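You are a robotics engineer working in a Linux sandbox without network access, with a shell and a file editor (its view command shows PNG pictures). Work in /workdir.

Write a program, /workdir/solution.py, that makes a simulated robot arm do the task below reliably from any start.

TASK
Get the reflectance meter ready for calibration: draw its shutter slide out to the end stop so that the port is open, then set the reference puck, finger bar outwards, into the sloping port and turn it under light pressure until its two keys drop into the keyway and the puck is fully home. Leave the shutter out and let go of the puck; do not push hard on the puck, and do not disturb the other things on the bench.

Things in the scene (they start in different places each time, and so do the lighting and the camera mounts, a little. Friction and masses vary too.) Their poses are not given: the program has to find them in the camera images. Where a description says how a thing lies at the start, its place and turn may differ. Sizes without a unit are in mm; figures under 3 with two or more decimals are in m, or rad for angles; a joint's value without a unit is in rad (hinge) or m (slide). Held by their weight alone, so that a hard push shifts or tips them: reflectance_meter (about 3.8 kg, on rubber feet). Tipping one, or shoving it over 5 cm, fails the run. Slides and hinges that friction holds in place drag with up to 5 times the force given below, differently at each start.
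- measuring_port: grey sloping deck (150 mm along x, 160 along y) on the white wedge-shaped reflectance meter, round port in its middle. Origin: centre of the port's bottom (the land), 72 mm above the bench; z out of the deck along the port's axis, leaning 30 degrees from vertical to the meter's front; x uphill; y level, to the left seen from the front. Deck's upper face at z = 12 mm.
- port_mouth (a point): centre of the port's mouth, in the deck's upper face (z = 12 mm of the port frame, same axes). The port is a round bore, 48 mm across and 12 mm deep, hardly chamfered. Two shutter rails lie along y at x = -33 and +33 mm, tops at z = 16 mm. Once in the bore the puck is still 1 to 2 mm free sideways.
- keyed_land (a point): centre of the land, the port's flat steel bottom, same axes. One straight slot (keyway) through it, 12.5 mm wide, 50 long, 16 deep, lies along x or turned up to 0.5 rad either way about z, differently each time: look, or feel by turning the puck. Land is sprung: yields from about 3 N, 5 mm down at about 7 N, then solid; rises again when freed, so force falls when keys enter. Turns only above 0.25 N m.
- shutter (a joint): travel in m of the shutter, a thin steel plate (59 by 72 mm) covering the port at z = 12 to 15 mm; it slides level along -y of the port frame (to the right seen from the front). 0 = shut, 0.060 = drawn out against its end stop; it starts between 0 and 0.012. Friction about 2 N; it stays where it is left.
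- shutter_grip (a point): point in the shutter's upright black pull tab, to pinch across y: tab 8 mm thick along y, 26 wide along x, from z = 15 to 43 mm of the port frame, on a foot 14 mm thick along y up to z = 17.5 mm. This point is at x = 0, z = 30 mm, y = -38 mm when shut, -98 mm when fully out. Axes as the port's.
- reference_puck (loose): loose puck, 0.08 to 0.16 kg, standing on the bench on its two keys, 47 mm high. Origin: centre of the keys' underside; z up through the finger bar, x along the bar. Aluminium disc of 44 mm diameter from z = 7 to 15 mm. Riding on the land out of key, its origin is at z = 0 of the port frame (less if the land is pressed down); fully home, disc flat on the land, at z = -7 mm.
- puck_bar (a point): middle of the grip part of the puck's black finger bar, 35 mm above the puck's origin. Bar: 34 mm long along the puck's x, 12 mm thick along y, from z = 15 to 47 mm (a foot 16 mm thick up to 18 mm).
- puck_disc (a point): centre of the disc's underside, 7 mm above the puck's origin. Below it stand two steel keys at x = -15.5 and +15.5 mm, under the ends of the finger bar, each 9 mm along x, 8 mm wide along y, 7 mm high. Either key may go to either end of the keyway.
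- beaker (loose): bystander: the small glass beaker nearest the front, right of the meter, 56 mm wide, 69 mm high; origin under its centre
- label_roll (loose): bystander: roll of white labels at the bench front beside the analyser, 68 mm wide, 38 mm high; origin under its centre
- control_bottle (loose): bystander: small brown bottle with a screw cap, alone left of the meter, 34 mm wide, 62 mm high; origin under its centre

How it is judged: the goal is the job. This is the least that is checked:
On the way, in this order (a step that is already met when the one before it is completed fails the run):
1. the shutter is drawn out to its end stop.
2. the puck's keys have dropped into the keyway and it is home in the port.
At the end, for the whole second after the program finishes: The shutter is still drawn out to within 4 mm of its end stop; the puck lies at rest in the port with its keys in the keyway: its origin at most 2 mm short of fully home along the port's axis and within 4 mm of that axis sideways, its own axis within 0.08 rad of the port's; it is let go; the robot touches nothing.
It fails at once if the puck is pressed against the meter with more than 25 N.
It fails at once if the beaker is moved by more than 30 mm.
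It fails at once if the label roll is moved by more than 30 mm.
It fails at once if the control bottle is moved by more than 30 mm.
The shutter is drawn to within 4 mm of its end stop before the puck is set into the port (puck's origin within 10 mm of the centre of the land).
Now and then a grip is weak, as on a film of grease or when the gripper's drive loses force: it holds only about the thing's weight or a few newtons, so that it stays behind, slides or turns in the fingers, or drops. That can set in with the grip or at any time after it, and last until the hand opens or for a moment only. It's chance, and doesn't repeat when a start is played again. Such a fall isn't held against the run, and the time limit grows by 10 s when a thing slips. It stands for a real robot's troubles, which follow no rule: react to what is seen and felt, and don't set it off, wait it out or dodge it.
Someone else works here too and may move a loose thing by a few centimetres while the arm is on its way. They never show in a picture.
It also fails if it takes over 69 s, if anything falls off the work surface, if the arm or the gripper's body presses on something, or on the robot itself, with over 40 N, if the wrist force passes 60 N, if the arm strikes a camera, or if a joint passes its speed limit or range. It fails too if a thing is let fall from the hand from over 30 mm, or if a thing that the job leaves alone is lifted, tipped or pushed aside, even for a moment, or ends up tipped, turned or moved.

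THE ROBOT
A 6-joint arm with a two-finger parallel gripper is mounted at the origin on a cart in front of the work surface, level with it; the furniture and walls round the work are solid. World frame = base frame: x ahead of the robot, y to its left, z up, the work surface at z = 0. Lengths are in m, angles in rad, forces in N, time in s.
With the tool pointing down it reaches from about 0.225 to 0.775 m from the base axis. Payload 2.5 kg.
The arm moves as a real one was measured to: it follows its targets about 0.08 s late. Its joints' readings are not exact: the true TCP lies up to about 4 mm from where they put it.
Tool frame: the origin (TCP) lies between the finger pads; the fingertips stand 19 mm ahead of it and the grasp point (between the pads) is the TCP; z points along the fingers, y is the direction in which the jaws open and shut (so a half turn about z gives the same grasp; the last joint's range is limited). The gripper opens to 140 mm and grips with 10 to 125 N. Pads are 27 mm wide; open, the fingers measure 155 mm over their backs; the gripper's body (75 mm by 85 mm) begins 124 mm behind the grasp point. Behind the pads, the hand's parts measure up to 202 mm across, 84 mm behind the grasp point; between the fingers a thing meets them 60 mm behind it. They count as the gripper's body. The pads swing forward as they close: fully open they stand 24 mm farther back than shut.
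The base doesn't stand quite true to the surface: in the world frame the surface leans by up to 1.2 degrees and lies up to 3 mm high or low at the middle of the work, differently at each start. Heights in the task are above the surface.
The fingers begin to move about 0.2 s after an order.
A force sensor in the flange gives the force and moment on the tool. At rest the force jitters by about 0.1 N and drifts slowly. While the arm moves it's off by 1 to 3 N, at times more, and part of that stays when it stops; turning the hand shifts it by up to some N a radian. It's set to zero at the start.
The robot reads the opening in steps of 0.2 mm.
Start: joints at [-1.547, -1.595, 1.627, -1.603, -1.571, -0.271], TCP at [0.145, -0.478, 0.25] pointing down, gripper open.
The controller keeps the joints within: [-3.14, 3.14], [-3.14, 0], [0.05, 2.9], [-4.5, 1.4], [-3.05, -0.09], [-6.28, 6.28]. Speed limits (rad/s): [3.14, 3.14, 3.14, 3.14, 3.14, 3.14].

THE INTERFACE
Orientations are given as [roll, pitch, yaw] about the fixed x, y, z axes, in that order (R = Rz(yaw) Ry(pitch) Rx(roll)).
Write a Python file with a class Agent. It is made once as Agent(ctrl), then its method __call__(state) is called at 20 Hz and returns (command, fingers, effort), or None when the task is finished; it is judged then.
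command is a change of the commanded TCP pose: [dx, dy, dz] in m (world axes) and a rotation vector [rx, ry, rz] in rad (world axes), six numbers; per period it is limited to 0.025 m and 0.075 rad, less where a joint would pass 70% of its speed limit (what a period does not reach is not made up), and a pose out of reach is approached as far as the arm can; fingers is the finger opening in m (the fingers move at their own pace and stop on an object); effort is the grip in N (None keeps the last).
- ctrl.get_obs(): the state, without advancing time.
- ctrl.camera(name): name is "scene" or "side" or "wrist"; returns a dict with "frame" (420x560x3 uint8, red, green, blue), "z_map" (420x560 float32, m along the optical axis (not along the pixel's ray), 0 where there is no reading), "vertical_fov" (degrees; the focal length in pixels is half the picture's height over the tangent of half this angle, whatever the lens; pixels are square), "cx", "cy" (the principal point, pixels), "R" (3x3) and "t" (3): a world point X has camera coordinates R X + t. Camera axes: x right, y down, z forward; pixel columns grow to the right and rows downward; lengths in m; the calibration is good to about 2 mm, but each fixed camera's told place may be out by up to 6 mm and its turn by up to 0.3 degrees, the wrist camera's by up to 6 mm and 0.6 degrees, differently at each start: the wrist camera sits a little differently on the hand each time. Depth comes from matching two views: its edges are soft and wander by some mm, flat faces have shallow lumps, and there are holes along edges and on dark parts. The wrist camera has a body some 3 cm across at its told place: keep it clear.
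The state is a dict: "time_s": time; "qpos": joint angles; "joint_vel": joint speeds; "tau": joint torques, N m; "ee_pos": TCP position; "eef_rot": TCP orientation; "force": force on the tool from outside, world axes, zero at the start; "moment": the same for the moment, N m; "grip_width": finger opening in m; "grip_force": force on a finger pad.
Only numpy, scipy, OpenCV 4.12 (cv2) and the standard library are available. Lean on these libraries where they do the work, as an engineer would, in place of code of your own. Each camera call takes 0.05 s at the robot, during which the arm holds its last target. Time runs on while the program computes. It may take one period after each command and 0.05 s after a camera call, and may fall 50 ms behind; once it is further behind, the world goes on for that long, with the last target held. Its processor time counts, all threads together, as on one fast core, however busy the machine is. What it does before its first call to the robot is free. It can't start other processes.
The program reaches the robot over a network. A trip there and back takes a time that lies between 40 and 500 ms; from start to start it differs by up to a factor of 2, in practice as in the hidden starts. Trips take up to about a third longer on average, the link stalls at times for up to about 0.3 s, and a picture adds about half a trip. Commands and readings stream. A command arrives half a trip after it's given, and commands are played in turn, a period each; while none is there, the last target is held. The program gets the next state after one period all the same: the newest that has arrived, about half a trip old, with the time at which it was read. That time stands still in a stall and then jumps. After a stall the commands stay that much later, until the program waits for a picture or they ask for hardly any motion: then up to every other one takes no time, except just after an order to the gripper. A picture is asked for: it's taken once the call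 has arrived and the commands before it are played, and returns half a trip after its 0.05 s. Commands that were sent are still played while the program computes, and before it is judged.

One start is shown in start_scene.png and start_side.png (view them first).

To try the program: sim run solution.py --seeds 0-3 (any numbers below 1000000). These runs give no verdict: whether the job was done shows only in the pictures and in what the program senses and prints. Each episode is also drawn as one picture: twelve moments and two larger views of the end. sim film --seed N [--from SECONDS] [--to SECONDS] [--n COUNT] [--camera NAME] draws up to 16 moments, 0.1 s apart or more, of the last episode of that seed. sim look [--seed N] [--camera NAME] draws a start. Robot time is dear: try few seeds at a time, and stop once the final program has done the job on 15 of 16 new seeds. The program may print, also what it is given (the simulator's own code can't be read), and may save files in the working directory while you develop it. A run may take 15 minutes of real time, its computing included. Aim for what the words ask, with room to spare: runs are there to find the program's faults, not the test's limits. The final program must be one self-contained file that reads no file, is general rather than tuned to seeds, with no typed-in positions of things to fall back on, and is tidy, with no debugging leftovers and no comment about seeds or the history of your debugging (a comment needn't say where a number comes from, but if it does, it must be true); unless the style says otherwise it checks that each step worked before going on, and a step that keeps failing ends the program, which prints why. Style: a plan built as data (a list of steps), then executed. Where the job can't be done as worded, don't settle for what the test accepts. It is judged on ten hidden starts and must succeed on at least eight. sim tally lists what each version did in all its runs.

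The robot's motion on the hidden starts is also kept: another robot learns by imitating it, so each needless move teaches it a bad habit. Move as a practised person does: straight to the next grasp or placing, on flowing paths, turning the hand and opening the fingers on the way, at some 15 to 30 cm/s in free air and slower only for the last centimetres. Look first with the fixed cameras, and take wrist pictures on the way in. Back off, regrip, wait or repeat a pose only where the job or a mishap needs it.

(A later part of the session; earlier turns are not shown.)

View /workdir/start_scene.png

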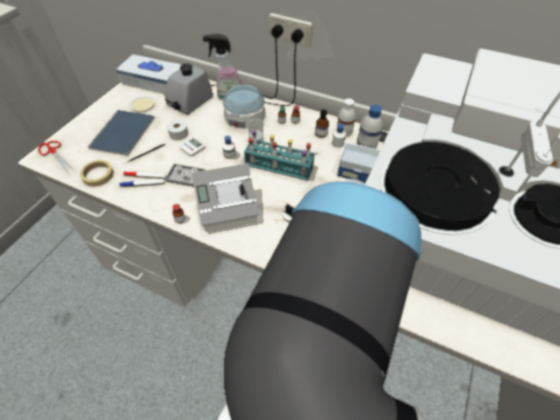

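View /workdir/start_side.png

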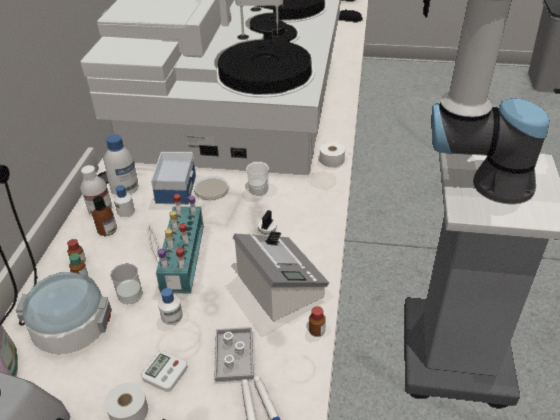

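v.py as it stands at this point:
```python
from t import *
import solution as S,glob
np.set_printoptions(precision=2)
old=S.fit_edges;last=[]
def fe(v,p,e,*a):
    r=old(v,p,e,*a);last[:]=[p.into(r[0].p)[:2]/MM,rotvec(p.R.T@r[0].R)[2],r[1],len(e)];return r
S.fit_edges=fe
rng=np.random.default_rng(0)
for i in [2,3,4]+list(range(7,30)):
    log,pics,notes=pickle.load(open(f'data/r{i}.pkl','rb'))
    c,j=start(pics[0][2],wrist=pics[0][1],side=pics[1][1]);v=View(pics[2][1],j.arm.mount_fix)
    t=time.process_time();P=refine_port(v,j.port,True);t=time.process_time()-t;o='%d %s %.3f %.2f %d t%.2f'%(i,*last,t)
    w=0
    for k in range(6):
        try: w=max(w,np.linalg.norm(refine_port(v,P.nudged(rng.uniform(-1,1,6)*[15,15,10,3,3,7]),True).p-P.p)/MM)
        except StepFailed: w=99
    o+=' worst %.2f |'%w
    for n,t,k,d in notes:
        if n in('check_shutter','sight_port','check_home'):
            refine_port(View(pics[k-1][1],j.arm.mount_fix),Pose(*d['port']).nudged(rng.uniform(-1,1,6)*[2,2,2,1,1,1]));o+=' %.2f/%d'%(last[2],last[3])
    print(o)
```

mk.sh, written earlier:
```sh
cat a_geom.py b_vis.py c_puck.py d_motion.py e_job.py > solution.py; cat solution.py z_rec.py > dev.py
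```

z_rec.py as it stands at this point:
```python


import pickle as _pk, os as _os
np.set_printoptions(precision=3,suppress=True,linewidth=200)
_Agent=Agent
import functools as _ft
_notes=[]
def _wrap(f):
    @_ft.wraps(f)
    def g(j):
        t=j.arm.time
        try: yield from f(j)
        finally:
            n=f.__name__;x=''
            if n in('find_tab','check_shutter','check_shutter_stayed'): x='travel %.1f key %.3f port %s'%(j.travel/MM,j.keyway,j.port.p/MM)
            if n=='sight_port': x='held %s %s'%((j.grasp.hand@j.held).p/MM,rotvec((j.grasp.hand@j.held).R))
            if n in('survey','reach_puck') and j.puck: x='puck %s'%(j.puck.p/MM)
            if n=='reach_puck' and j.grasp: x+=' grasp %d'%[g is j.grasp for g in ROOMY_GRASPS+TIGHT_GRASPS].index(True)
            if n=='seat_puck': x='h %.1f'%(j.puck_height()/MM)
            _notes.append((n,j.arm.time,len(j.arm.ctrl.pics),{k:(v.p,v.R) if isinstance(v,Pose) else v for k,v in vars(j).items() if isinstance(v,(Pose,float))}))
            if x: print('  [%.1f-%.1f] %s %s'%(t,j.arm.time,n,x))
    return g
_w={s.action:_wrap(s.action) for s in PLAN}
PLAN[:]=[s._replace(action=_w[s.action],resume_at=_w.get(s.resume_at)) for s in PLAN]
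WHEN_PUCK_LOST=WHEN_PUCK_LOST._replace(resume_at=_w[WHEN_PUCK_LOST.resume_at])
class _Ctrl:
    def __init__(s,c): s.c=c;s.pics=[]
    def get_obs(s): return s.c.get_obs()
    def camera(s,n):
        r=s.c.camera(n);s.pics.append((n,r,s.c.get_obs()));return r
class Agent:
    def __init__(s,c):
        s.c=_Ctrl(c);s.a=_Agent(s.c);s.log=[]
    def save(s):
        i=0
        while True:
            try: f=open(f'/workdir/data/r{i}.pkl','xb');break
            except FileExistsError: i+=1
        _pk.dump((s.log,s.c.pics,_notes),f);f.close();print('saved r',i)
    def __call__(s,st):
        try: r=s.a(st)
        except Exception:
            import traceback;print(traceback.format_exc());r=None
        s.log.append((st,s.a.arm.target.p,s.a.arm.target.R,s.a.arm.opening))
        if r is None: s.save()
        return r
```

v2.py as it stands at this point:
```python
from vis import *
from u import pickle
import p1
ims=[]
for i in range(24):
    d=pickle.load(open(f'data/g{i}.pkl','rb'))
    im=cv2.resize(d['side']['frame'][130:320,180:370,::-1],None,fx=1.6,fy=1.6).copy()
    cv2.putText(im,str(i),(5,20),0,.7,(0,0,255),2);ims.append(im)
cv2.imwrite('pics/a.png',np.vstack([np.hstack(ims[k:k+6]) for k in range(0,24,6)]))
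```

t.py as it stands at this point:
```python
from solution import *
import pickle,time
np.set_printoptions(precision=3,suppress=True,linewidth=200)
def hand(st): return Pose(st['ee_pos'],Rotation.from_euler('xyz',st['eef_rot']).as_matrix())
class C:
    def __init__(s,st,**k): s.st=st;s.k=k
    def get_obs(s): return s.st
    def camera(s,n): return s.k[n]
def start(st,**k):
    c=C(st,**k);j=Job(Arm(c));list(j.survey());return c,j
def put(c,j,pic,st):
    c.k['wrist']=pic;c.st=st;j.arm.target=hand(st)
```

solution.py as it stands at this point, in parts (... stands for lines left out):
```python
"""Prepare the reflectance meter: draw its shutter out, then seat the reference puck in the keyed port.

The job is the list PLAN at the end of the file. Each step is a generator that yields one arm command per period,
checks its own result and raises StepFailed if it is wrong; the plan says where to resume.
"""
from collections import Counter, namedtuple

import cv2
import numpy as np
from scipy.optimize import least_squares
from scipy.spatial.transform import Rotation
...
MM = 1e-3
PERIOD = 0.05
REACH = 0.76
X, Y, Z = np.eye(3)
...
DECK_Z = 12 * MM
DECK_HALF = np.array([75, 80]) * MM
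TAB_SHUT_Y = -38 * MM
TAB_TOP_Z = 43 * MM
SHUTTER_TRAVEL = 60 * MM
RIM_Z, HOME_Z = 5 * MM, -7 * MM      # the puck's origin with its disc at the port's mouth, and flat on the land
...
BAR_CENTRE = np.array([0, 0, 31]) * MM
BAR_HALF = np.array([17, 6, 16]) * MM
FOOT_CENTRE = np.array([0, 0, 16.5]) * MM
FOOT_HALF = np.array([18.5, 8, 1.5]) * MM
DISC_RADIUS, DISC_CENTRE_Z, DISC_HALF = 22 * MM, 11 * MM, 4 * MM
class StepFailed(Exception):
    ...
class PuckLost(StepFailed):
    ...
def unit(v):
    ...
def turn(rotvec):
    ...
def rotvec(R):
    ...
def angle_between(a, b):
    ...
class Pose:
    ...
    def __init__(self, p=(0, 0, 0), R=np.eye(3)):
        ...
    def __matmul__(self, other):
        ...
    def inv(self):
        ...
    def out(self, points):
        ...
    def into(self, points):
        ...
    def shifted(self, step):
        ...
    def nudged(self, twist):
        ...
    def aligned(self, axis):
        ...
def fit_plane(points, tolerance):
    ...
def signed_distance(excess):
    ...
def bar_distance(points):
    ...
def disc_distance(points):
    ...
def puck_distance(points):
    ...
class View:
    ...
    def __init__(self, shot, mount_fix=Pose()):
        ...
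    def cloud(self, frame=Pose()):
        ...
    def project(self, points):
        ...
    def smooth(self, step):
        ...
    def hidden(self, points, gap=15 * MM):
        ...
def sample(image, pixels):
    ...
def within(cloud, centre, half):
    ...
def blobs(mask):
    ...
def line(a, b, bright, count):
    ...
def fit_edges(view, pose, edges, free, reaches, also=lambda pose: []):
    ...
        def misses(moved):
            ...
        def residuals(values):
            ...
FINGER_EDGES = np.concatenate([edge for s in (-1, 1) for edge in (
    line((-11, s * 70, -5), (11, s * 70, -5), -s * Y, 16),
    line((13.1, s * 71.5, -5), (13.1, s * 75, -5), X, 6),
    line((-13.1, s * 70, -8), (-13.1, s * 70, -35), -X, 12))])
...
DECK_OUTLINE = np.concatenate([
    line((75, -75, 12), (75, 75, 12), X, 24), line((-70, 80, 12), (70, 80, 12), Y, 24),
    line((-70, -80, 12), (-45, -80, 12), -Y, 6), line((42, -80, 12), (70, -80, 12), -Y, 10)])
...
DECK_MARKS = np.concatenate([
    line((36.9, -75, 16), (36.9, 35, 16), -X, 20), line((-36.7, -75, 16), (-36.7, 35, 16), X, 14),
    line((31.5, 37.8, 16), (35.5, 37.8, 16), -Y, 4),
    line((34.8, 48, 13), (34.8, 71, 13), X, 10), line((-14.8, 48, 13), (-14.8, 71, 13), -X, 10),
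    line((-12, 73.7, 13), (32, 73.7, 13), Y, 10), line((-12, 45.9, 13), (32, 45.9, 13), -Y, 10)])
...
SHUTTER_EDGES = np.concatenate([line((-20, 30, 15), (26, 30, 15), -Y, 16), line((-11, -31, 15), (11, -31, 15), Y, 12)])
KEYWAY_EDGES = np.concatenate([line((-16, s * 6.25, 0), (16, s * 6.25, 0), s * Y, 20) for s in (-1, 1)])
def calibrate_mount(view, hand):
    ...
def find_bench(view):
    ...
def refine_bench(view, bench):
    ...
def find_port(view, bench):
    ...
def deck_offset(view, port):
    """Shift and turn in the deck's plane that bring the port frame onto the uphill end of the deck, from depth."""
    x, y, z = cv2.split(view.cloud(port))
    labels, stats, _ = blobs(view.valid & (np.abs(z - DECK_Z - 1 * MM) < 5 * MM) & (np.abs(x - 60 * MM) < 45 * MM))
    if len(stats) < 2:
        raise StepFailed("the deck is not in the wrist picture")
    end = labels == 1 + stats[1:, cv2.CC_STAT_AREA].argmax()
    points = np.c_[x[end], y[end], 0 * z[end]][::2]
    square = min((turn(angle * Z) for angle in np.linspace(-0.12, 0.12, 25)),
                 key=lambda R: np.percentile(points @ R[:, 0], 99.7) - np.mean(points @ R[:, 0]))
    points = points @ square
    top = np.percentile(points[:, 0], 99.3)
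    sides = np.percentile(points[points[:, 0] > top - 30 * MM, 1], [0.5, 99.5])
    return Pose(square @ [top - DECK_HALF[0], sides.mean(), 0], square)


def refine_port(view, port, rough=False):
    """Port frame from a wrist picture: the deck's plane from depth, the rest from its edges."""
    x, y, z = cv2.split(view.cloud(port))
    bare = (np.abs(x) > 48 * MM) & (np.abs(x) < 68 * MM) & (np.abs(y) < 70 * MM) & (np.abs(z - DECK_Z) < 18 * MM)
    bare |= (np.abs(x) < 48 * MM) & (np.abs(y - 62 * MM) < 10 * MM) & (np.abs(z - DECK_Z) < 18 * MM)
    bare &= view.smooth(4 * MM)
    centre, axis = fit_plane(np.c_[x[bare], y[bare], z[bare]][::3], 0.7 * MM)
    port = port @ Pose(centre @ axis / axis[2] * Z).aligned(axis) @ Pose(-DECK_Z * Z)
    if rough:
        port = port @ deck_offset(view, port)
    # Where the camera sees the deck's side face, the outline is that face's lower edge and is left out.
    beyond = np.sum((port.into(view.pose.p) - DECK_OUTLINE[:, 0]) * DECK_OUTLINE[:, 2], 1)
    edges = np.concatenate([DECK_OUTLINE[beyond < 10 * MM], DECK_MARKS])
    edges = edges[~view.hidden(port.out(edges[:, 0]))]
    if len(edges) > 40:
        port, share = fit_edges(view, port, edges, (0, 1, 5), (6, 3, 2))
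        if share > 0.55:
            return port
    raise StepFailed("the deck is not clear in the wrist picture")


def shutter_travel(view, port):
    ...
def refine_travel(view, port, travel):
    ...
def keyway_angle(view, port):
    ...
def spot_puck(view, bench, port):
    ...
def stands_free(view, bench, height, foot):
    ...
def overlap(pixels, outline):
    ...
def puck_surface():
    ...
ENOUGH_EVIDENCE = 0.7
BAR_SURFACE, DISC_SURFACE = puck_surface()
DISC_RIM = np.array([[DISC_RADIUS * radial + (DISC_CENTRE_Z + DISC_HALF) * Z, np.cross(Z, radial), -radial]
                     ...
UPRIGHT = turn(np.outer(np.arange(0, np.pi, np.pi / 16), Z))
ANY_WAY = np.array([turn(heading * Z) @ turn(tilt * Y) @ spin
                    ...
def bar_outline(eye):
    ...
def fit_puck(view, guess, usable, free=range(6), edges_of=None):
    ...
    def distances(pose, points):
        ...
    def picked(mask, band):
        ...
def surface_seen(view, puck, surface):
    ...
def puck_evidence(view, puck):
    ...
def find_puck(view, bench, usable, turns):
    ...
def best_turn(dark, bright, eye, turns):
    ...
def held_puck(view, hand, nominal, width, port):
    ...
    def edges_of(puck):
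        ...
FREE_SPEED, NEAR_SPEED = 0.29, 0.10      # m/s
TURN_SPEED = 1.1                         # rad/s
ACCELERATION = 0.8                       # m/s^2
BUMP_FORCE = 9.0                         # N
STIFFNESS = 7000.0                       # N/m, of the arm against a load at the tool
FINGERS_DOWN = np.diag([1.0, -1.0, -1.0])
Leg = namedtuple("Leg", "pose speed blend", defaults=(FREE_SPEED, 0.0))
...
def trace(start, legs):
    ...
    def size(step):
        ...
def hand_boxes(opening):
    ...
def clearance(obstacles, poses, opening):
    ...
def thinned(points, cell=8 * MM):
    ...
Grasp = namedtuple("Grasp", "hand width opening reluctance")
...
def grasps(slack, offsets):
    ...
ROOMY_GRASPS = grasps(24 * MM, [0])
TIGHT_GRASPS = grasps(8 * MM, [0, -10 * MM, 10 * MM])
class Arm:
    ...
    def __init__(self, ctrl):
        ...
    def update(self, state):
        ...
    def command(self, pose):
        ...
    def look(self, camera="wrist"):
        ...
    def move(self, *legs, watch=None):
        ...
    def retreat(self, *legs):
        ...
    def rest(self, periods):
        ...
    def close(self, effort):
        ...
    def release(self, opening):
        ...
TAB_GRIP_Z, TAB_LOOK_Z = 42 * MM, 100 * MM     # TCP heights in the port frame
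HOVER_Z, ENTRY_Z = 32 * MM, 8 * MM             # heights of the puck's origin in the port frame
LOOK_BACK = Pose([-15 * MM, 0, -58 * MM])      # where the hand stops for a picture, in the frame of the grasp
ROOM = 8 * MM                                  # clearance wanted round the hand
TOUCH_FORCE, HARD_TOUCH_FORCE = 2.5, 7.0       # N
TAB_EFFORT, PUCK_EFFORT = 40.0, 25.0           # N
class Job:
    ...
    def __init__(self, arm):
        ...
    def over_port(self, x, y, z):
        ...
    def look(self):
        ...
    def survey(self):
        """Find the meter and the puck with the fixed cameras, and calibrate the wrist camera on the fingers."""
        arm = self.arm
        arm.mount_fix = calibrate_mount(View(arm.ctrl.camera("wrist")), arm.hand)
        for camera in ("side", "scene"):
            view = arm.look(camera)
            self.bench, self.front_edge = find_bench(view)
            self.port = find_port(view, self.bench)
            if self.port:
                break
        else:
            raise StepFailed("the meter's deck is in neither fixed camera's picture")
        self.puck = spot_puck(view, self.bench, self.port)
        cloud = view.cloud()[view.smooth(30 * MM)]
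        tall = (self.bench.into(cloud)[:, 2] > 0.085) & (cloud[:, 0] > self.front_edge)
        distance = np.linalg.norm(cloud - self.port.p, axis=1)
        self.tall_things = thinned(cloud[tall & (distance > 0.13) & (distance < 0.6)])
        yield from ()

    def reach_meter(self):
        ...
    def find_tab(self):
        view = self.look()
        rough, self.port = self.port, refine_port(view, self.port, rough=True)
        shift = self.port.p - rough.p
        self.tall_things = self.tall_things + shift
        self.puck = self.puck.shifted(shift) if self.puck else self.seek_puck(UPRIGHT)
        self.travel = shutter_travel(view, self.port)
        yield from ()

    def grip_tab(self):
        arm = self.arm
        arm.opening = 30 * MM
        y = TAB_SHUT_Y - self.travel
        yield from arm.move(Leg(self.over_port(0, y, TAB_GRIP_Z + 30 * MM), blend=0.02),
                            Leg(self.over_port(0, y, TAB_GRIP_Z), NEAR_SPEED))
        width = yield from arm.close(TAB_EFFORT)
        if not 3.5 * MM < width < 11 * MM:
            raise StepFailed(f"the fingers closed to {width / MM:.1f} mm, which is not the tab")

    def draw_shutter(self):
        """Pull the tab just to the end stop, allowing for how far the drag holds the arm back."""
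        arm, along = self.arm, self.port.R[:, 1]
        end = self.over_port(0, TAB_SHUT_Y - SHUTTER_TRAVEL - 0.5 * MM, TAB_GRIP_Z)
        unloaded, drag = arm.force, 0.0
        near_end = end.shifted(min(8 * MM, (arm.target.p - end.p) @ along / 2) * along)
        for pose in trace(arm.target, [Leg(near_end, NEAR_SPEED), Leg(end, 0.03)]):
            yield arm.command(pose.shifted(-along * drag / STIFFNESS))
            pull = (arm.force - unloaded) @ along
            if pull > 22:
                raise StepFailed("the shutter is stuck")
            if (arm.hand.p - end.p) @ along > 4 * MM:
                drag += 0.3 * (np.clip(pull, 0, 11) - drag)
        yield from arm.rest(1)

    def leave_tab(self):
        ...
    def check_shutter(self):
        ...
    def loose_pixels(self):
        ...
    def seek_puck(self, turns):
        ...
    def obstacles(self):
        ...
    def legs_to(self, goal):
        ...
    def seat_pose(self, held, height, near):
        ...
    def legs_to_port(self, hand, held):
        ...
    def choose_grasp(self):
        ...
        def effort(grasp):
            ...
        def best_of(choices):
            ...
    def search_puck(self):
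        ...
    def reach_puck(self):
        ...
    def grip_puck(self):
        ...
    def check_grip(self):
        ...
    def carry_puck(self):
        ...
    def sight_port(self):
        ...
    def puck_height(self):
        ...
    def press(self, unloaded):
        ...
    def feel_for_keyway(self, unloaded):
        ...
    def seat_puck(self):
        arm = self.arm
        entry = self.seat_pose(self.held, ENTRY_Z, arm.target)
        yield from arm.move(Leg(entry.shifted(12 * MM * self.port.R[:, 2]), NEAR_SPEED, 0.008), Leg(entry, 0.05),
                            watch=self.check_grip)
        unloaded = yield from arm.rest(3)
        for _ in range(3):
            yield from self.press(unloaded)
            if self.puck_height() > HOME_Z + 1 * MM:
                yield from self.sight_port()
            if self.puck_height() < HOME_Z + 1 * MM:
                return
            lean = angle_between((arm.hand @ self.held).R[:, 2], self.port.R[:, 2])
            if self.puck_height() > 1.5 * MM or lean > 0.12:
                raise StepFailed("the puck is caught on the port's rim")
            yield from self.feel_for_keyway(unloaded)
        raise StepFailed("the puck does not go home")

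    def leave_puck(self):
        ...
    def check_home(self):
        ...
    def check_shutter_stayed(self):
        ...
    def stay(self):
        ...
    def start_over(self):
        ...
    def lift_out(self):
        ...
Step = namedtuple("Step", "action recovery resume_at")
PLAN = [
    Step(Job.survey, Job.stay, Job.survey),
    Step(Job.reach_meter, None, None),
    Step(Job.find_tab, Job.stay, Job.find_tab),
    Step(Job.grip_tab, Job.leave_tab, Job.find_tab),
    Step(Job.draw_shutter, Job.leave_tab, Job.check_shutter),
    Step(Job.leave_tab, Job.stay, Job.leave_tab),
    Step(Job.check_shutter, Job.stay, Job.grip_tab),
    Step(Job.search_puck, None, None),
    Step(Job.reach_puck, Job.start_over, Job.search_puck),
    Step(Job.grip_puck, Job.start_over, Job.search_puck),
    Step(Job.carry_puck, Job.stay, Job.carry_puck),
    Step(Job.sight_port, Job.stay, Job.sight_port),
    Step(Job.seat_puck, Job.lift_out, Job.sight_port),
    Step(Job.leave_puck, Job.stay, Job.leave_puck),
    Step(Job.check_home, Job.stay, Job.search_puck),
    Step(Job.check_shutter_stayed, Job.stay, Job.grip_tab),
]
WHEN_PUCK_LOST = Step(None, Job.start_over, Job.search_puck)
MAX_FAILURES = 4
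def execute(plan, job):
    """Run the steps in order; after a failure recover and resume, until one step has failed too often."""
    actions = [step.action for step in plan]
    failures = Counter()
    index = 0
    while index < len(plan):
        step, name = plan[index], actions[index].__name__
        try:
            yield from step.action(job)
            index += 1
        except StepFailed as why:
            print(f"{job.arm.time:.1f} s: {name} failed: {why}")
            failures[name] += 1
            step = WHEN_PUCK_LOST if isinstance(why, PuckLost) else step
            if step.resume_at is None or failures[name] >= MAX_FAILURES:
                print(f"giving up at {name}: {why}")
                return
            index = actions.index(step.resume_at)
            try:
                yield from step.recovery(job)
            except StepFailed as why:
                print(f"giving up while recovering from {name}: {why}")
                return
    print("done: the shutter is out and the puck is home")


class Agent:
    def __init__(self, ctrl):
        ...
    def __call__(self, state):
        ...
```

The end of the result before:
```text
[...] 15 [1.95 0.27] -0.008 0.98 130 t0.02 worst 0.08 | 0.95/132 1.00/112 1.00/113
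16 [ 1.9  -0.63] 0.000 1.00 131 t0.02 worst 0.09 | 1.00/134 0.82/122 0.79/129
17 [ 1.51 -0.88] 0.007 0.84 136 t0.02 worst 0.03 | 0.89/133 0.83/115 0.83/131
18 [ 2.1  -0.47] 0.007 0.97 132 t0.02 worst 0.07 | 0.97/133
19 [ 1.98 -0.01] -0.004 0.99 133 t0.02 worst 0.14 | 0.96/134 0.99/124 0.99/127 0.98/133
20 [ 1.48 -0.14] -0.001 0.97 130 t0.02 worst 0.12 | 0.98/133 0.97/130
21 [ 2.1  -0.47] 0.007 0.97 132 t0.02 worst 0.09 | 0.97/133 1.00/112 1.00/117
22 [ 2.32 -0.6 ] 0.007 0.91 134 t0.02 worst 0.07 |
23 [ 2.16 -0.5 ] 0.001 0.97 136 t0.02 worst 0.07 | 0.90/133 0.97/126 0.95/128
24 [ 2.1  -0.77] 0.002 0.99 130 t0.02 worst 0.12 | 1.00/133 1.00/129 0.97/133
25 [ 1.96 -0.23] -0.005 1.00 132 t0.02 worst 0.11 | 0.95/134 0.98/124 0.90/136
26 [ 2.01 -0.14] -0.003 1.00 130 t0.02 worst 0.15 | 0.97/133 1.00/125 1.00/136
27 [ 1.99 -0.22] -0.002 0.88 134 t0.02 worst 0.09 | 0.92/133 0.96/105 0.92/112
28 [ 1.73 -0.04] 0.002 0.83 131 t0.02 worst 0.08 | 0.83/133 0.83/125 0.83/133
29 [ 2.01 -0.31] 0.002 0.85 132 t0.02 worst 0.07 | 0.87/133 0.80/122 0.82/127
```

```bash
cd /workdir; python3 - <<'E'
s=open('b_vis.py').read()
s=s.replace("points[:, 0], 99.3)","points[:, 0], 99.9)").replace("if share > 0.55:","if share > 0.6:")
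s=s.replace('''    """Port frame from a wrist picture: the deck's plane from depth, the rest from its edges."""''','''    """Port frame from a wrist picture: the deck's plane from depth, the rest from its edges.

    The given frame must be right to a few millimetres, or, if rough, to some two centimetres.
    """''')
open('b_vis.py','w').write(s)
s=open('e_job.py').read()
s=s.replace("        yield from ()\n","").replace("yield from self.sight_port()","self.sight_port()").replace("yield from step.action(job)","yield from step.action(job) or ()")
s=s.replace('''                raise StepFailed("the shutter is stuck")
''','''                raise StepFailed("the shutter is stuck")
            if arm.width > self.grip_width + 5 * MM:
                raise StepFailed("the tab is forcing the fingers open")
''')
s=s.replace('''        width = yield from arm.close(TAB_EFFORT)
        if not 3.5 * MM < width < 11 * MM:
            raise StepFailed(f"the fingers closed to {width / MM:.1f} mm''','''        self.grip_width = yield from arm.close(TAB_EFFORT)
        if not 3.5 * MM < self.grip_width < 11 * MM:
            raise StepFailed(f"the fingers closed to {self.grip_width / MM:.1f} mm''')
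open('e_job.py','w').write(s)
s=open('a_geom.py').read()
s=s.replace('''Each step is a generator that yields one arm command per period,
checks its own result and raises StepFailed if it is wrong; the plan says where to resume.''','''A step that moves the arm is a generator of one command per period.
A step whose check comes out wrong raises StepFailed, and the plan says how to recover and where to resume.''')
open('a_geom.py','w').write(s)
s=open('z_rec.py').read()
s=s.replace("yield from f(j)","yield from f(j) or ()")
open('z_rec.py','w').write(s)
E
sh mk.sh; sed -i 's/list(j.survey())/j.survey()/' t.py; cat e_job.py; awk 'length>120' solution.py
cat > v.py <<'E'
from t import *
for i in range(24):
    d=pickle.load(open(f'data/g{i}.pkl','rb'));c,j=start(d['st'],wrist=d['wrist'],side=d['side'])
    P=[]
    for cmd in j.reach_meter(): P.append(j.arm.target)
    O=np.c_[j.tall_things,np.zeros(len(j.tall_things))]
    print(i,'%.0f'%(clearance(O,P,.044)/MM),'%.3f'%min(np.hypot(*p.p[:2]) for p in P),end=' | ')
E
python3 v.py
```

```text
# ---------------------------------------------------------------- the job

TAB_GRIP_Z, TAB_LOOK_Z = 42 * MM, 100 * MM     # TCP heights in the port frame
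HOVER_Z, ENTRY_Z = 32 * MM, 8 * MM             # heights of the puck's origin in the port frame
LOOK_BACK = Pose([-15 * MM, 0, -58 * MM])      # where the hand stops for a picture, in the frame of the grasp
ROOM = 8 * MM                                  # clearance wanted round the hand
TOUCH_FORCE, HARD_TOUCH_FORCE = 2.5, 7.0       # N
TAB_EFFORT, PUCK_EFFORT = 40.0, 25.0           # N


class Job:
    """What is known about the scene, and the steps of the plan."""

    def __init__(self, arm):
        self.arm = arm
        self.bench = self.front_edge = self.port = self.tall_things = None
        self.travel = self.keyway = 0.0
        self.puck = self.grasp = self.held = self.grip_width = self.view = None

    def over_port(self, x, y, z):
        """Hand pose square to the deck at a point of the port frame."""
        return self.port @ Pose([x, y, z], FINGERS_DOWN)

    def look(self):
        self.view = self.arm.look()
        return self.view

    # ---- the shutter

    def survey(self):
        """Find the meter and the puck with the fixed cameras, and calibrate the wrist camera on the fingers."""
        arm = self.arm
        arm.mount_fix = calibrate_mount(View(arm.ctrl.camera("wrist")), arm.hand)
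        for camera in ("side", "scene"):
            view = arm.look(camera)
            self.bench, self.front_edge = find_bench(view)
            self.port = find_port(view, self.bench)
            if self.port:
                break
        else:
            raise StepFailed("the meter's deck is in neither fixed camera's picture")
        self.puck = spot_puck(view, self.bench, self.port)
        cloud = view.cloud()[view.smooth(30 * MM)]
        tall = (self.bench.into(cloud)[:, 2] > 0.085) & (cloud[:, 0] > self.front_edge)
        distance = np.linalg.norm(cloud - self.port.p, axis=1)
        self.tall_things = thinned(cloud[tall & (distance > 0.13) & (distance < 0.6)])

    def reach_meter(self):
        """Swing along the front of the bench, then come in over the tab."""
        arm = self.arm
        arm.opening = 44 * MM
        above = self.over_port(-10 * MM, TAB_SHUT_Y - 6 * MM, TAB_LOOK_Z)
        heading = np.arctan2(self.port.R[1, 0], self.port.R[0, 0])
        corner = Pose([self.front_edge - 0.06, above.p[1] - 0.15, arm.target.p[2] - 0.02],
                      turn((heading - 0.3) * Z) @ FINGERS_DOWN)
        yield from arm.move(Leg(corner, blend=0.25), Leg(above))

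    def find_tab(self):
        view = self.look()
        rough, self.port = self.port, refine_port(view, self.port, rough=True)
        shift = self.port.p - rough.p
        self.tall_things = self.tall_things + shift
        self.puck = self.puck.shifted(shift) if self.puck else self.seek_puck(UPRIGHT)
        self.travel = shutter_travel(view, self.port)

    def grip_tab(self):
        arm = self.arm
        arm.opening = 30 * MM
        y = TAB_SHUT_Y - self.travel
        yield from arm.move(Leg(self.over_port(0, y, TAB_GRIP_Z + 30 * MM), blend=0.02),
                            Leg(self.over_port(0, y, TAB_GRIP_Z), NEAR_SPEED))
        self.grip_width = yield from arm.close(TAB_EFFORT)
        if not 3.5 * MM < self.grip_width < 11 * MM:
            raise StepFailed(f"the fingers closed to {self.grip_width / MM:.1f} mm, which is not the tab")

    def draw_shutter(self):
        """Pull the tab just to the end stop, allowing for how far the drag holds the arm back."""
        arm, along = self.arm, self.port.R[:, 1]
        end = self.over_port(0, TAB_SHUT_Y - SHUTTER_TRAVEL - 0.5 * MM, TAB_GRIP_Z)
        unloaded, drag = arm.force, 0.0
        near_end = end.shifted(min(8 * MM, (arm.target.p - end.p) @ along / 2) * along)
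        for pose in trace(arm.target, [Leg(near_end, NEAR_SPEED), Leg(end, 0.03)]):
            yield arm.command(pose.shifted(-along * drag / STIFFNESS))
            pull = (arm.force - unloaded) @ along
            if pull > 22:
                raise StepFailed("the shutter is stuck")
            if arm.width > self.grip_width + 5 * MM:
                raise StepFailed("the tab is forcing the fingers open")
            if (arm.hand.p - end.p) @ along > 4 * MM:
                drag += 0.3 * (np.clip(pull, 0, 11) - drag)
        yield from arm.rest(1)

    def leave_tab(self):
        arm = self.arm
        yield from arm.release(40 * MM)
        yield from arm.retreat(Leg(self.over_port(-10 * MM, self.port.into(arm.target.p)[1], TAB_LOOK_Z)))

    def check_shutter(self):
        """See that the shutter is out, and read the keyway's turn in the open port."""
        view = self.look()
        self.port = refine_port(view, self.port)
        self.travel = shutter_travel(view, self.port)
        if self.travel < SHUTTER_TRAVEL - 1.5 * MM:
            raise StepFailed(f"the shutter is out only {self.travel / MM:.1f} mm")
        self.keyway = keyway_angle(view, self.port) or 0.0

    # ---- picking up the puck

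    def loose_pixels(self):
        """Pixels of the last wrist picture that show neither bench nor meter nor hand."""
        view = self.view
        self.bench = refine_bench(view, self.bench)
        x, y, z = cv2.split(view.cloud(self.port))
        meter = (np.abs(x) < DECK_HALF[0] + 2 * MM) & (np.abs(y) < DECK_HALF[1] + 2 * MM) & (z < 17.5 * MM)
        meter &= (np.hypot(x, y) > DISC_RADIUS) | (z < 5 * MM)
        meter |= (np.abs(x) < 32 * MM) & (y < -70 * MM) & (y > -108 * MM) & (z > 0) & (z < 18 * MM)
        meter |= (np.abs(x) < 16 * MM) & (np.abs(y - TAB_SHUT_Y + self.travel) < 10 * MM) & (z > 0) & (z < 47 * MM)
        beyond_hand = view.cloud(self.arm.hand)[..., 2] > 22 * MM
        return view.valid & ~meter & beyond_hand & (view.cloud(self.bench)[..., 2] > 5 * MM)

    def seek_puck(self, turns):
        """The puck's frame in the last wrist picture, or None."""
        usable = self.loose_pixels()
        return find_puck(self.view, self.bench, usable, turns)

    def obstacles(self):
        """Balls (centre, radius) to keep clear of: tall things, the meter and what the last wrist picture shows."""
        view = self.view
        deck = np.mgrid[-75:76:10, -80:81:10, 12:13].reshape(3, -1).T * MM
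        tab = np.mgrid[-13:14:13, -102:-93:8, 19:44:8].reshape(3, -1).T * MM
        seen = view.cloud()[view.smooth(5 * MM) & (view.cloud(self.arm.hand)[..., 2] > 25 * MM)][::3]
        seen = seen[(self.bench.into(seen)[:, 2] > 12 * MM) & (np.linalg.norm(seen - self.puck.p, axis=1) < 0.2)]
        seen = seen[np.linalg.norm(self.puck.into(seen) - 20 * MM * Z, axis=1) > 40 * MM]
        exact = np.r_[self.port.out(np.r_[deck, tab]), thinned(seen)]
        doubt = np.r_[np.full(len(self.tall_things), 8 * MM), np.zeros(len(exact))]
        return np.c_[np.r_[self.tall_things, exact], doubt]

    def legs_to(self, goal):
        """Legs to a pose for looking at the puck: level until nearly over it, then down along the fingers."""
        drop = (self.arm.target.p - goal.p)[2]
        if drop < 0.02 or np.linalg.norm(self.arm.target.p - goal.p) < 0.05:
            return [Leg(goal)]
        return [Leg(goal @ Pose(0.7 * drop / goal.R[2, 2] * Z), blend=0.08), Leg(goal)]

    def seat_pose(self, held, height, near):
        """Hand pose that puts the held puck on the port's axis, keys over the keyway, for the least turn."""
        poses = [self.port @ Pose(height * Z, turn((self.keyway + half) * Z)) @ held.inv() for half in (0, np.pi)]
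        return max(poses, key=lambda pose: pose.R[:, 0] @ (self.port.R[:, 0] + 0.3 * near.R[:, 0]))

    def legs_to_port(self, hand, held):
        """Legs that lift the held puck along the fingers, over the tab and the rails, to hover above the port."""
        hover = self.seat_pose(held, HOVER_Z, hand)
        start = self.port.into((hand @ held).p)
        if np.hypot(*start[:2]) < 30 * MM:
            return [Leg(hand.shifted(max(HOVER_Z - start[2], 0) * self.port.R[:, 2]), blend=0.005), Leg(hover)]
        lift = np.clip((65 * MM - start[2]) / (-hand.R[:, 2] @ self.port.R[:, 2]), 0.08, 0.2)
        return [Leg(hand @ Pose(-lift * Z), blend=0.05),
                Leg(hover.shifted(30 * MM * self.port.R[:, 2]), blend=0.04), Leg(hover)]

    def choose_grasp(self):
        """The grasp that needs the least turning and leaning and keeps the hand clear, there and back."""
        here, obstacles = self.arm.target, self.obstacles()

        def effort(grasp):
            hand = self.puck @ grasp.hand
            hover = self.seat_pose(grasp.hand.inv(), HOVER_Z, hand)
            turning = sum(np.linalg.norm(rotvec(hand.R @ other.R.T)) for other in (here, hover))
            return grasp.reluctance + turning / 2 + 10 * max(angle_between(hand.R[:, 2], -Z) - 0.75, 0)

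        def best_of(choices):
            best_cost, best, best_room = np.inf, None, 0
            for cost, grasp in sorted(((effort(grasp), grasp) for grasp in choices), key=lambda pair: pair[0]):
                if cost > best_cost:
                    break
                hand = self.puck @ grasp.hand
                room = clearance(obstacles, [hand], grasp.opening)
                if cost + 400 * (ROOM - room) < best_cost:
                    way_in = trace(here, self.legs_to(hand @ LOOK_BACK))[::-4]
                    way_out = trace(hand, self.legs_to_port(hand, grasp.hand.inv()))[4::4]
                    room = min(room, clearance(obstacles, way_in, grasp.opening),
                               clearance(obstacles, way_out, grasp.width))
                cost += 400 * max(ROOM - room, 0)
                if cost < best_cost:
                    best_cost, best, best_room = cost, grasp, room
            return best, best_room

        for choices, least_room in ((ROOMY_GRASPS, 2 * MM), (TIGHT_GRASPS, -2 * MM)):
            grasp, room = best_of(choices)
            if room > least_room:
                return grasp
        raise StepFailed("there is no room for the hand round the puck")

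    def search_puck(self):
        """If the puck's place is not known, look for it from here, and then from above the bench."""
        arm = self.arm
        self.puck = self.puck or self.seek_puck(ANY_WAY) or spot_puck(arm.look("side"), self.bench, self.port)
        for forward, aside in ((-0.04, -0.15), (0.1, -0.08), (-0.04, 0.08)):
            if self.puck is None:
                over = Pose([self.front_edge + forward, self.port.p[1] + aside, 0.22], turn(-0.3 * Y) @ FINGERS_DOWN)
                rise = max(0.19 - arm.target.p[2], 0.005) / arm.target.R[2, 2]
                yield from arm.move(Leg(arm.target @ Pose(rise * Z), blend=0.05), Leg(over))
                self.look()
                self.puck = self.seek_puck(ANY_WAY)
        if self.puck is None:
            raise StepFailed("the puck is nowhere to be seen")
        if angle_between(self.puck.R[:, 2], Z) > 1.0:
            raise StepFailed("the puck lies on its side")

    def reach_puck(self):
        """Come in over the puck and see it from close by; follow it if it is not where it was."""
        arm = self.arm
        self.grasp = self.choose_grasp()
        for _ in range(3):
            arm.opening = self.grasp.opening
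            yield from arm.move(*self.legs_to(self.puck @ self.grasp.hand @ LOOK_BACK))
            self.look()
            self.puck = self.seek_puck(UPRIGHT) or self.seek_puck(ANY_WAY)
            if self.puck is None:
                raise StepFailed("the puck is not where it was")
            if angle_between(self.puck.R[:, 2], self.bench.R[:, 2]) < 0.12:
                self.puck = (self.puck @ Pose(BAR_CENTRE)).aligned(self.bench.R[:, 2]) @ Pose(-BAR_CENTRE)
            self.grasp = self.choose_grasp()
            miss = arm.target.inv() @ self.puck @ self.grasp.hand @ LOOK_BACK
            if np.linalg.norm(miss.p) < 0.05 and np.linalg.norm(rotvec(miss.R)) < 0.6:
                return
        raise StepFailed("the puck does not stay put")

    def grip_puck(self):
        arm, grasp = self.arm, self.grasp
        hand = self.puck @ grasp.hand
        arm.opening = grasp.opening
        yield from arm.move(Leg(hand @ Pose(-38 * MM * Z), blend=0.012), Leg(hand, NEAR_SPEED))
        self.grip_width = yield from arm.close(PUCK_EFFORT)
        if abs(self.grip_width - grasp.width) > 4 * MM:
            raise StepFailed(f"the fingers closed to {self.grip_width / MM:.1f} mm, which is not the puck's bar")
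        self.held = grasp.hand.inv()

    def check_grip(self):
        if self.arm.width < self.grip_width - 4 * MM:
            raise PuckLost("the puck has slipped out of the fingers")

    # ---- seating the puck

    def carry_puck(self):
        yield from self.arm.move(*self.legs_to_port(self.arm.target, self.held), watch=self.check_grip)

    def sight_port(self):
        """Measure the port and the puck in the hand in one picture, so that the camera's errors cancel."""
        arm = self.arm
        view = self.look()
        self.check_grip()
        self.port = refine_port(view, self.port)
        held = held_puck(view, arm.hand, self.grasp.hand.inv(), arm.width, self.port)
        if held is None:
            raise StepFailed("the puck cannot be made out between the fingers")
        self.held = held

    def puck_height(self):
        return self.port.into((self.arm.hand @ self.held).p)[2]

    def press(self, unloaded):
        """Feed the puck down the port's axis until something bears it.

        The target never runs far ahead of the hand, which bounds the force however late the readings come.
        """
        arm, axis = self.arm, self.port.R[:, 2]
        for _ in range(200):
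            self.check_grip()
            load, height = arm.force - unloaded, self.puck_height()
            lead = (arm.hand.p - arm.target.p) @ axis
            if load @ axis > TOUCH_FORCE:
                if load @ axis > HARD_TOUCH_FORCE:
                    yield arm.command(arm.target.shifted(max(lead, 0) * axis))
                if ((yield from arm.rest(3)) - unloaded) @ axis > TOUCH_FORCE or load @ axis > HARD_TOUCH_FORCE:
                    return
            elif height < HOME_Z - 3 * MM:
                return
            else:
                sideways = load - (load @ axis) * axis
                give = 0.15 * sideways / STIFFNESS if np.linalg.norm(sideways) > TOUCH_FORCE else 0
                allowed = np.interp(height - RIM_Z, np.array([-2.5, -1, 1.5, 3]) * MM, np.array([2.2, 1, 1, 2]) * MM)
                yield arm.command(arm.target.shifted(give - np.clip(allowed - lead, 0, 0.6 * MM) * axis))

    def feel_for_keyway(self, unloaded):
        """Turn the puck on the sprung land, ever wider, until the force falls as the keys enter."""
        arm, axis = self.arm, self.port.R[:, 2]
        start, angle = arm.target, 0.0
        for goal in (0.25, -0.65, 0.65):
            while abs(goal - angle) > 0.01:
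                angle += np.clip(goal - angle, -0.015, 0.015)
                yield arm.command(self.port @ Pose(R=turn(angle * Z)) @ self.port.inv() @ start)
                self.check_grip()
                if (arm.force - unloaded) @ axis < 0.6 * TOUCH_FORCE:
                    self.keyway += angle
                    return
        raise StepFailed("the keys do not find the keyway")

    def seat_puck(self):
        arm = self.arm
        entry = self.seat_pose(self.held, ENTRY_Z, arm.target)
        yield from arm.move(Leg(entry.shifted(12 * MM * self.port.R[:, 2]), NEAR_SPEED, 0.008), Leg(entry, 0.05),
                            watch=self.check_grip)
        unloaded = yield from arm.rest(3)
        for _ in range(3):
            yield from self.press(unloaded)
            if self.puck_height() > HOME_Z + 1 * MM:
                self.sight_port()
            if self.puck_height() < HOME_Z + 1 * MM:
                return
            lean = angle_between((arm.hand @ self.held).R[:, 2], self.port.R[:, 2])
            if self.puck_height() > 1.5 * MM or lean > 0.12:
                raise StepFailed("the puck is caught on the port's rim")
            yield from self.feel_for_keyway(unloaded)
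        raise StepFailed("the puck does not go home")

    def leave_puck(self):
        arm = self.arm
        yield from arm.release(self.grasp.width + 12 * MM)
        clear = arm.target.shifted(32 * MM * self.port.R[:, 2])
        yield from arm.retreat(Leg(clear, blend=0.01), Leg(clear @ Pose([-20 * MM, 0, -30 * MM])))

    def check_home(self):
        """See that the puck lies home in the port."""
        view = self.look()
        self.port = refine_port(view, self.port)
        self.puck = fit_puck(view, self.port @ Pose(HOME_Z * Z, turn(self.keyway * Z)), self.loose_pixels())
        if puck_evidence(view, self.puck) < ENOUGH_EVIDENCE:
            self.puck = self.seek_puck(ANY_WAY)
        if self.puck is None:
            raise StepFailed("the puck is not to be seen in the port")
        seat = self.port.inv() @ self.puck
        print(f"puck seen {(seat.p[2] - HOME_Z) / MM:.1f} mm from home, {np.hypot(*seat.p[:2]) / MM:.1f} mm off the axis, "
              f"tilted {angle_between(seat.R[:, 2], Z):.3f} rad")
        if seat.p[2] > HOME_Z + 1.5 * MM or np.hypot(*seat.p[:2]) > 4 * MM or angle_between(seat.R[:, 2], Z) > 0.08:
            raise StepFailed("the puck is not home")

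    def check_shutter_stayed(self):
        self.travel = refine_travel(self.view, self.port, self.travel)
        if self.travel < SHUTTER_TRAVEL - 3 * MM:
            raise StepFailed(f"the shutter has gone back to {self.travel / MM:.1f} mm")

    # ---- after a failed step

    def stay(self):
        yield from self.arm.rest(2)

    def start_over(self):
        """Let go, draw back along the fingers and forget where the puck was."""
        arm = self.arm
        yield from arm.release(self.grasp.opening if self.grasp else arm.opening)
        back = np.clip(0.19 - arm.target.p[2], 10 * MM, 55 * MM)
        yield from arm.retreat(Leg(arm.target @ Pose([-0.2 * back, 0, -back])))
        self.look()
        self.puck = None

    def lift_out(self):
        arm = self.arm
        rise = max(HOVER_Z - self.puck_height(), 1 * MM)
        yield from arm.retreat(Leg(arm.target.shifted(rise * self.port.R[:, 2]), NEAR_SPEED))


Step = namedtuple("Step", "action recovery resume_at")

PLAN = [
    Step(Job.survey, Job.stay, Job.survey),
    Step(Job.reach_meter, None, None),
    Step(Job.find_tab, Job.stay, Job.find_tab),
    Step(Job.grip_tab, Job.leave_tab, Job.find_tab),
    Step(Job.draw_shutter, Job.leave_tab, Job.check_shutter),
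    Step(Job.leave_tab, Job.stay, Job.leave_tab),
    Step(Job.check_shutter, Job.stay, Job.grip_tab),
    Step(Job.search_puck, None, None),
    Step(Job.reach_puck, Job.start_over, Job.search_puck),
    Step(Job.grip_puck, Job.start_over, Job.search_puck),
    Step(Job.carry_puck, Job.stay, Job.carry_puck),
    Step(Job.sight_port, Job.stay, Job.sight_port),
    Step(Job.seat_puck, Job.lift_out, Job.sight_port),
    Step(Job.leave_puck, Job.stay, Job.leave_puck),
    Step(Job.check_home, Job.stay, Job.search_puck),
    Step(Job.check_shutter_stayed, Job.stay, Job.grip_tab),
]
WHEN_PUCK_LOST = Step(None, Job.start_over, Job.search_puck)
MAX_FAILURES = 4


def execute(plan, job):
    """Run the steps in order; after a failure recover and resume, until one step has failed too often."""
    actions = [step.action for step in plan]
    failures = Counter()
    index = 0
    while index < len(plan):
        step, name = plan[index], actions[index].__name__
        try:
            yield from step.action(job) or ()
            index += 1
        except StepFailed as why:
            print(f"{job.arm.time:.1f} s: {name} failed: {why}")
            failures[name] += 1
            step = WHEN_PUCK_LOST if isinstance(why, PuckLost) else step
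            if step.resume_at is None or failures[name] >= MAX_FAILURES:
                print(f"giving up at {name}: {why}")
                return
            index = actions.index(step.resume_at)
            try:
                yield from step.recovery(job)
            except StepFailed as why:
                print(f"giving up while recovering from {name}: {why}")
                return
    print("done: the shutter is out and the puck is home")


class Agent:
    def __init__(self, ctrl):
        self.arm = Arm(ctrl)
        self.commands = execute(PLAN, Job(self.arm))

    def __call__(self, state):
        self.arm.update(state)
        command = next(self.commands, None)
        return None if command is None else (command, self.arm.opening, self.arm.effort)
                    edges.append(line((middle - span) / MM, (middle + span) / MM, unit(first + second), int(half[k] / MM)))
    sights = (edges[:, 0] + 0.3 * MM * edges[:, 2])[:, None] + unit(eye - edges[:, :1]) * np.arange(-30, 31)[:, None] * MM
Grasp.__doc__ = "A way to hold the bar: the hand in the puck frame, the bar's size between the pads, the opening before."
        print(f"puck seen {(seat.p[2] - HOME_Z) / MM:.1f} mm from home, {np.hypot(*seat.p[:2]) / MM:.1f} mm off the axis, "
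0 50 0.269 | 1 50 0.278 | 2 50 0.287 | 3 50 0.264 | 4 50 0.272 | 5 50 0.270 | 6 50 0.267 | 7 50 0.276 | 8 50 0.267 | 9 50 0.263 | 10 50 0.268 | 11 50 0.279 | 12 50 0.294 | 13 50 0.265 | 14 50 0.271 | 15 50 0.288 | 16 49 0.294 | 17 50 0.260 | 18 50 0.273 | 19 50 0.268 | 20 48 0.294 | 21 50 0.264 | 22 50 0.269 | 23 50 0.286 |
```

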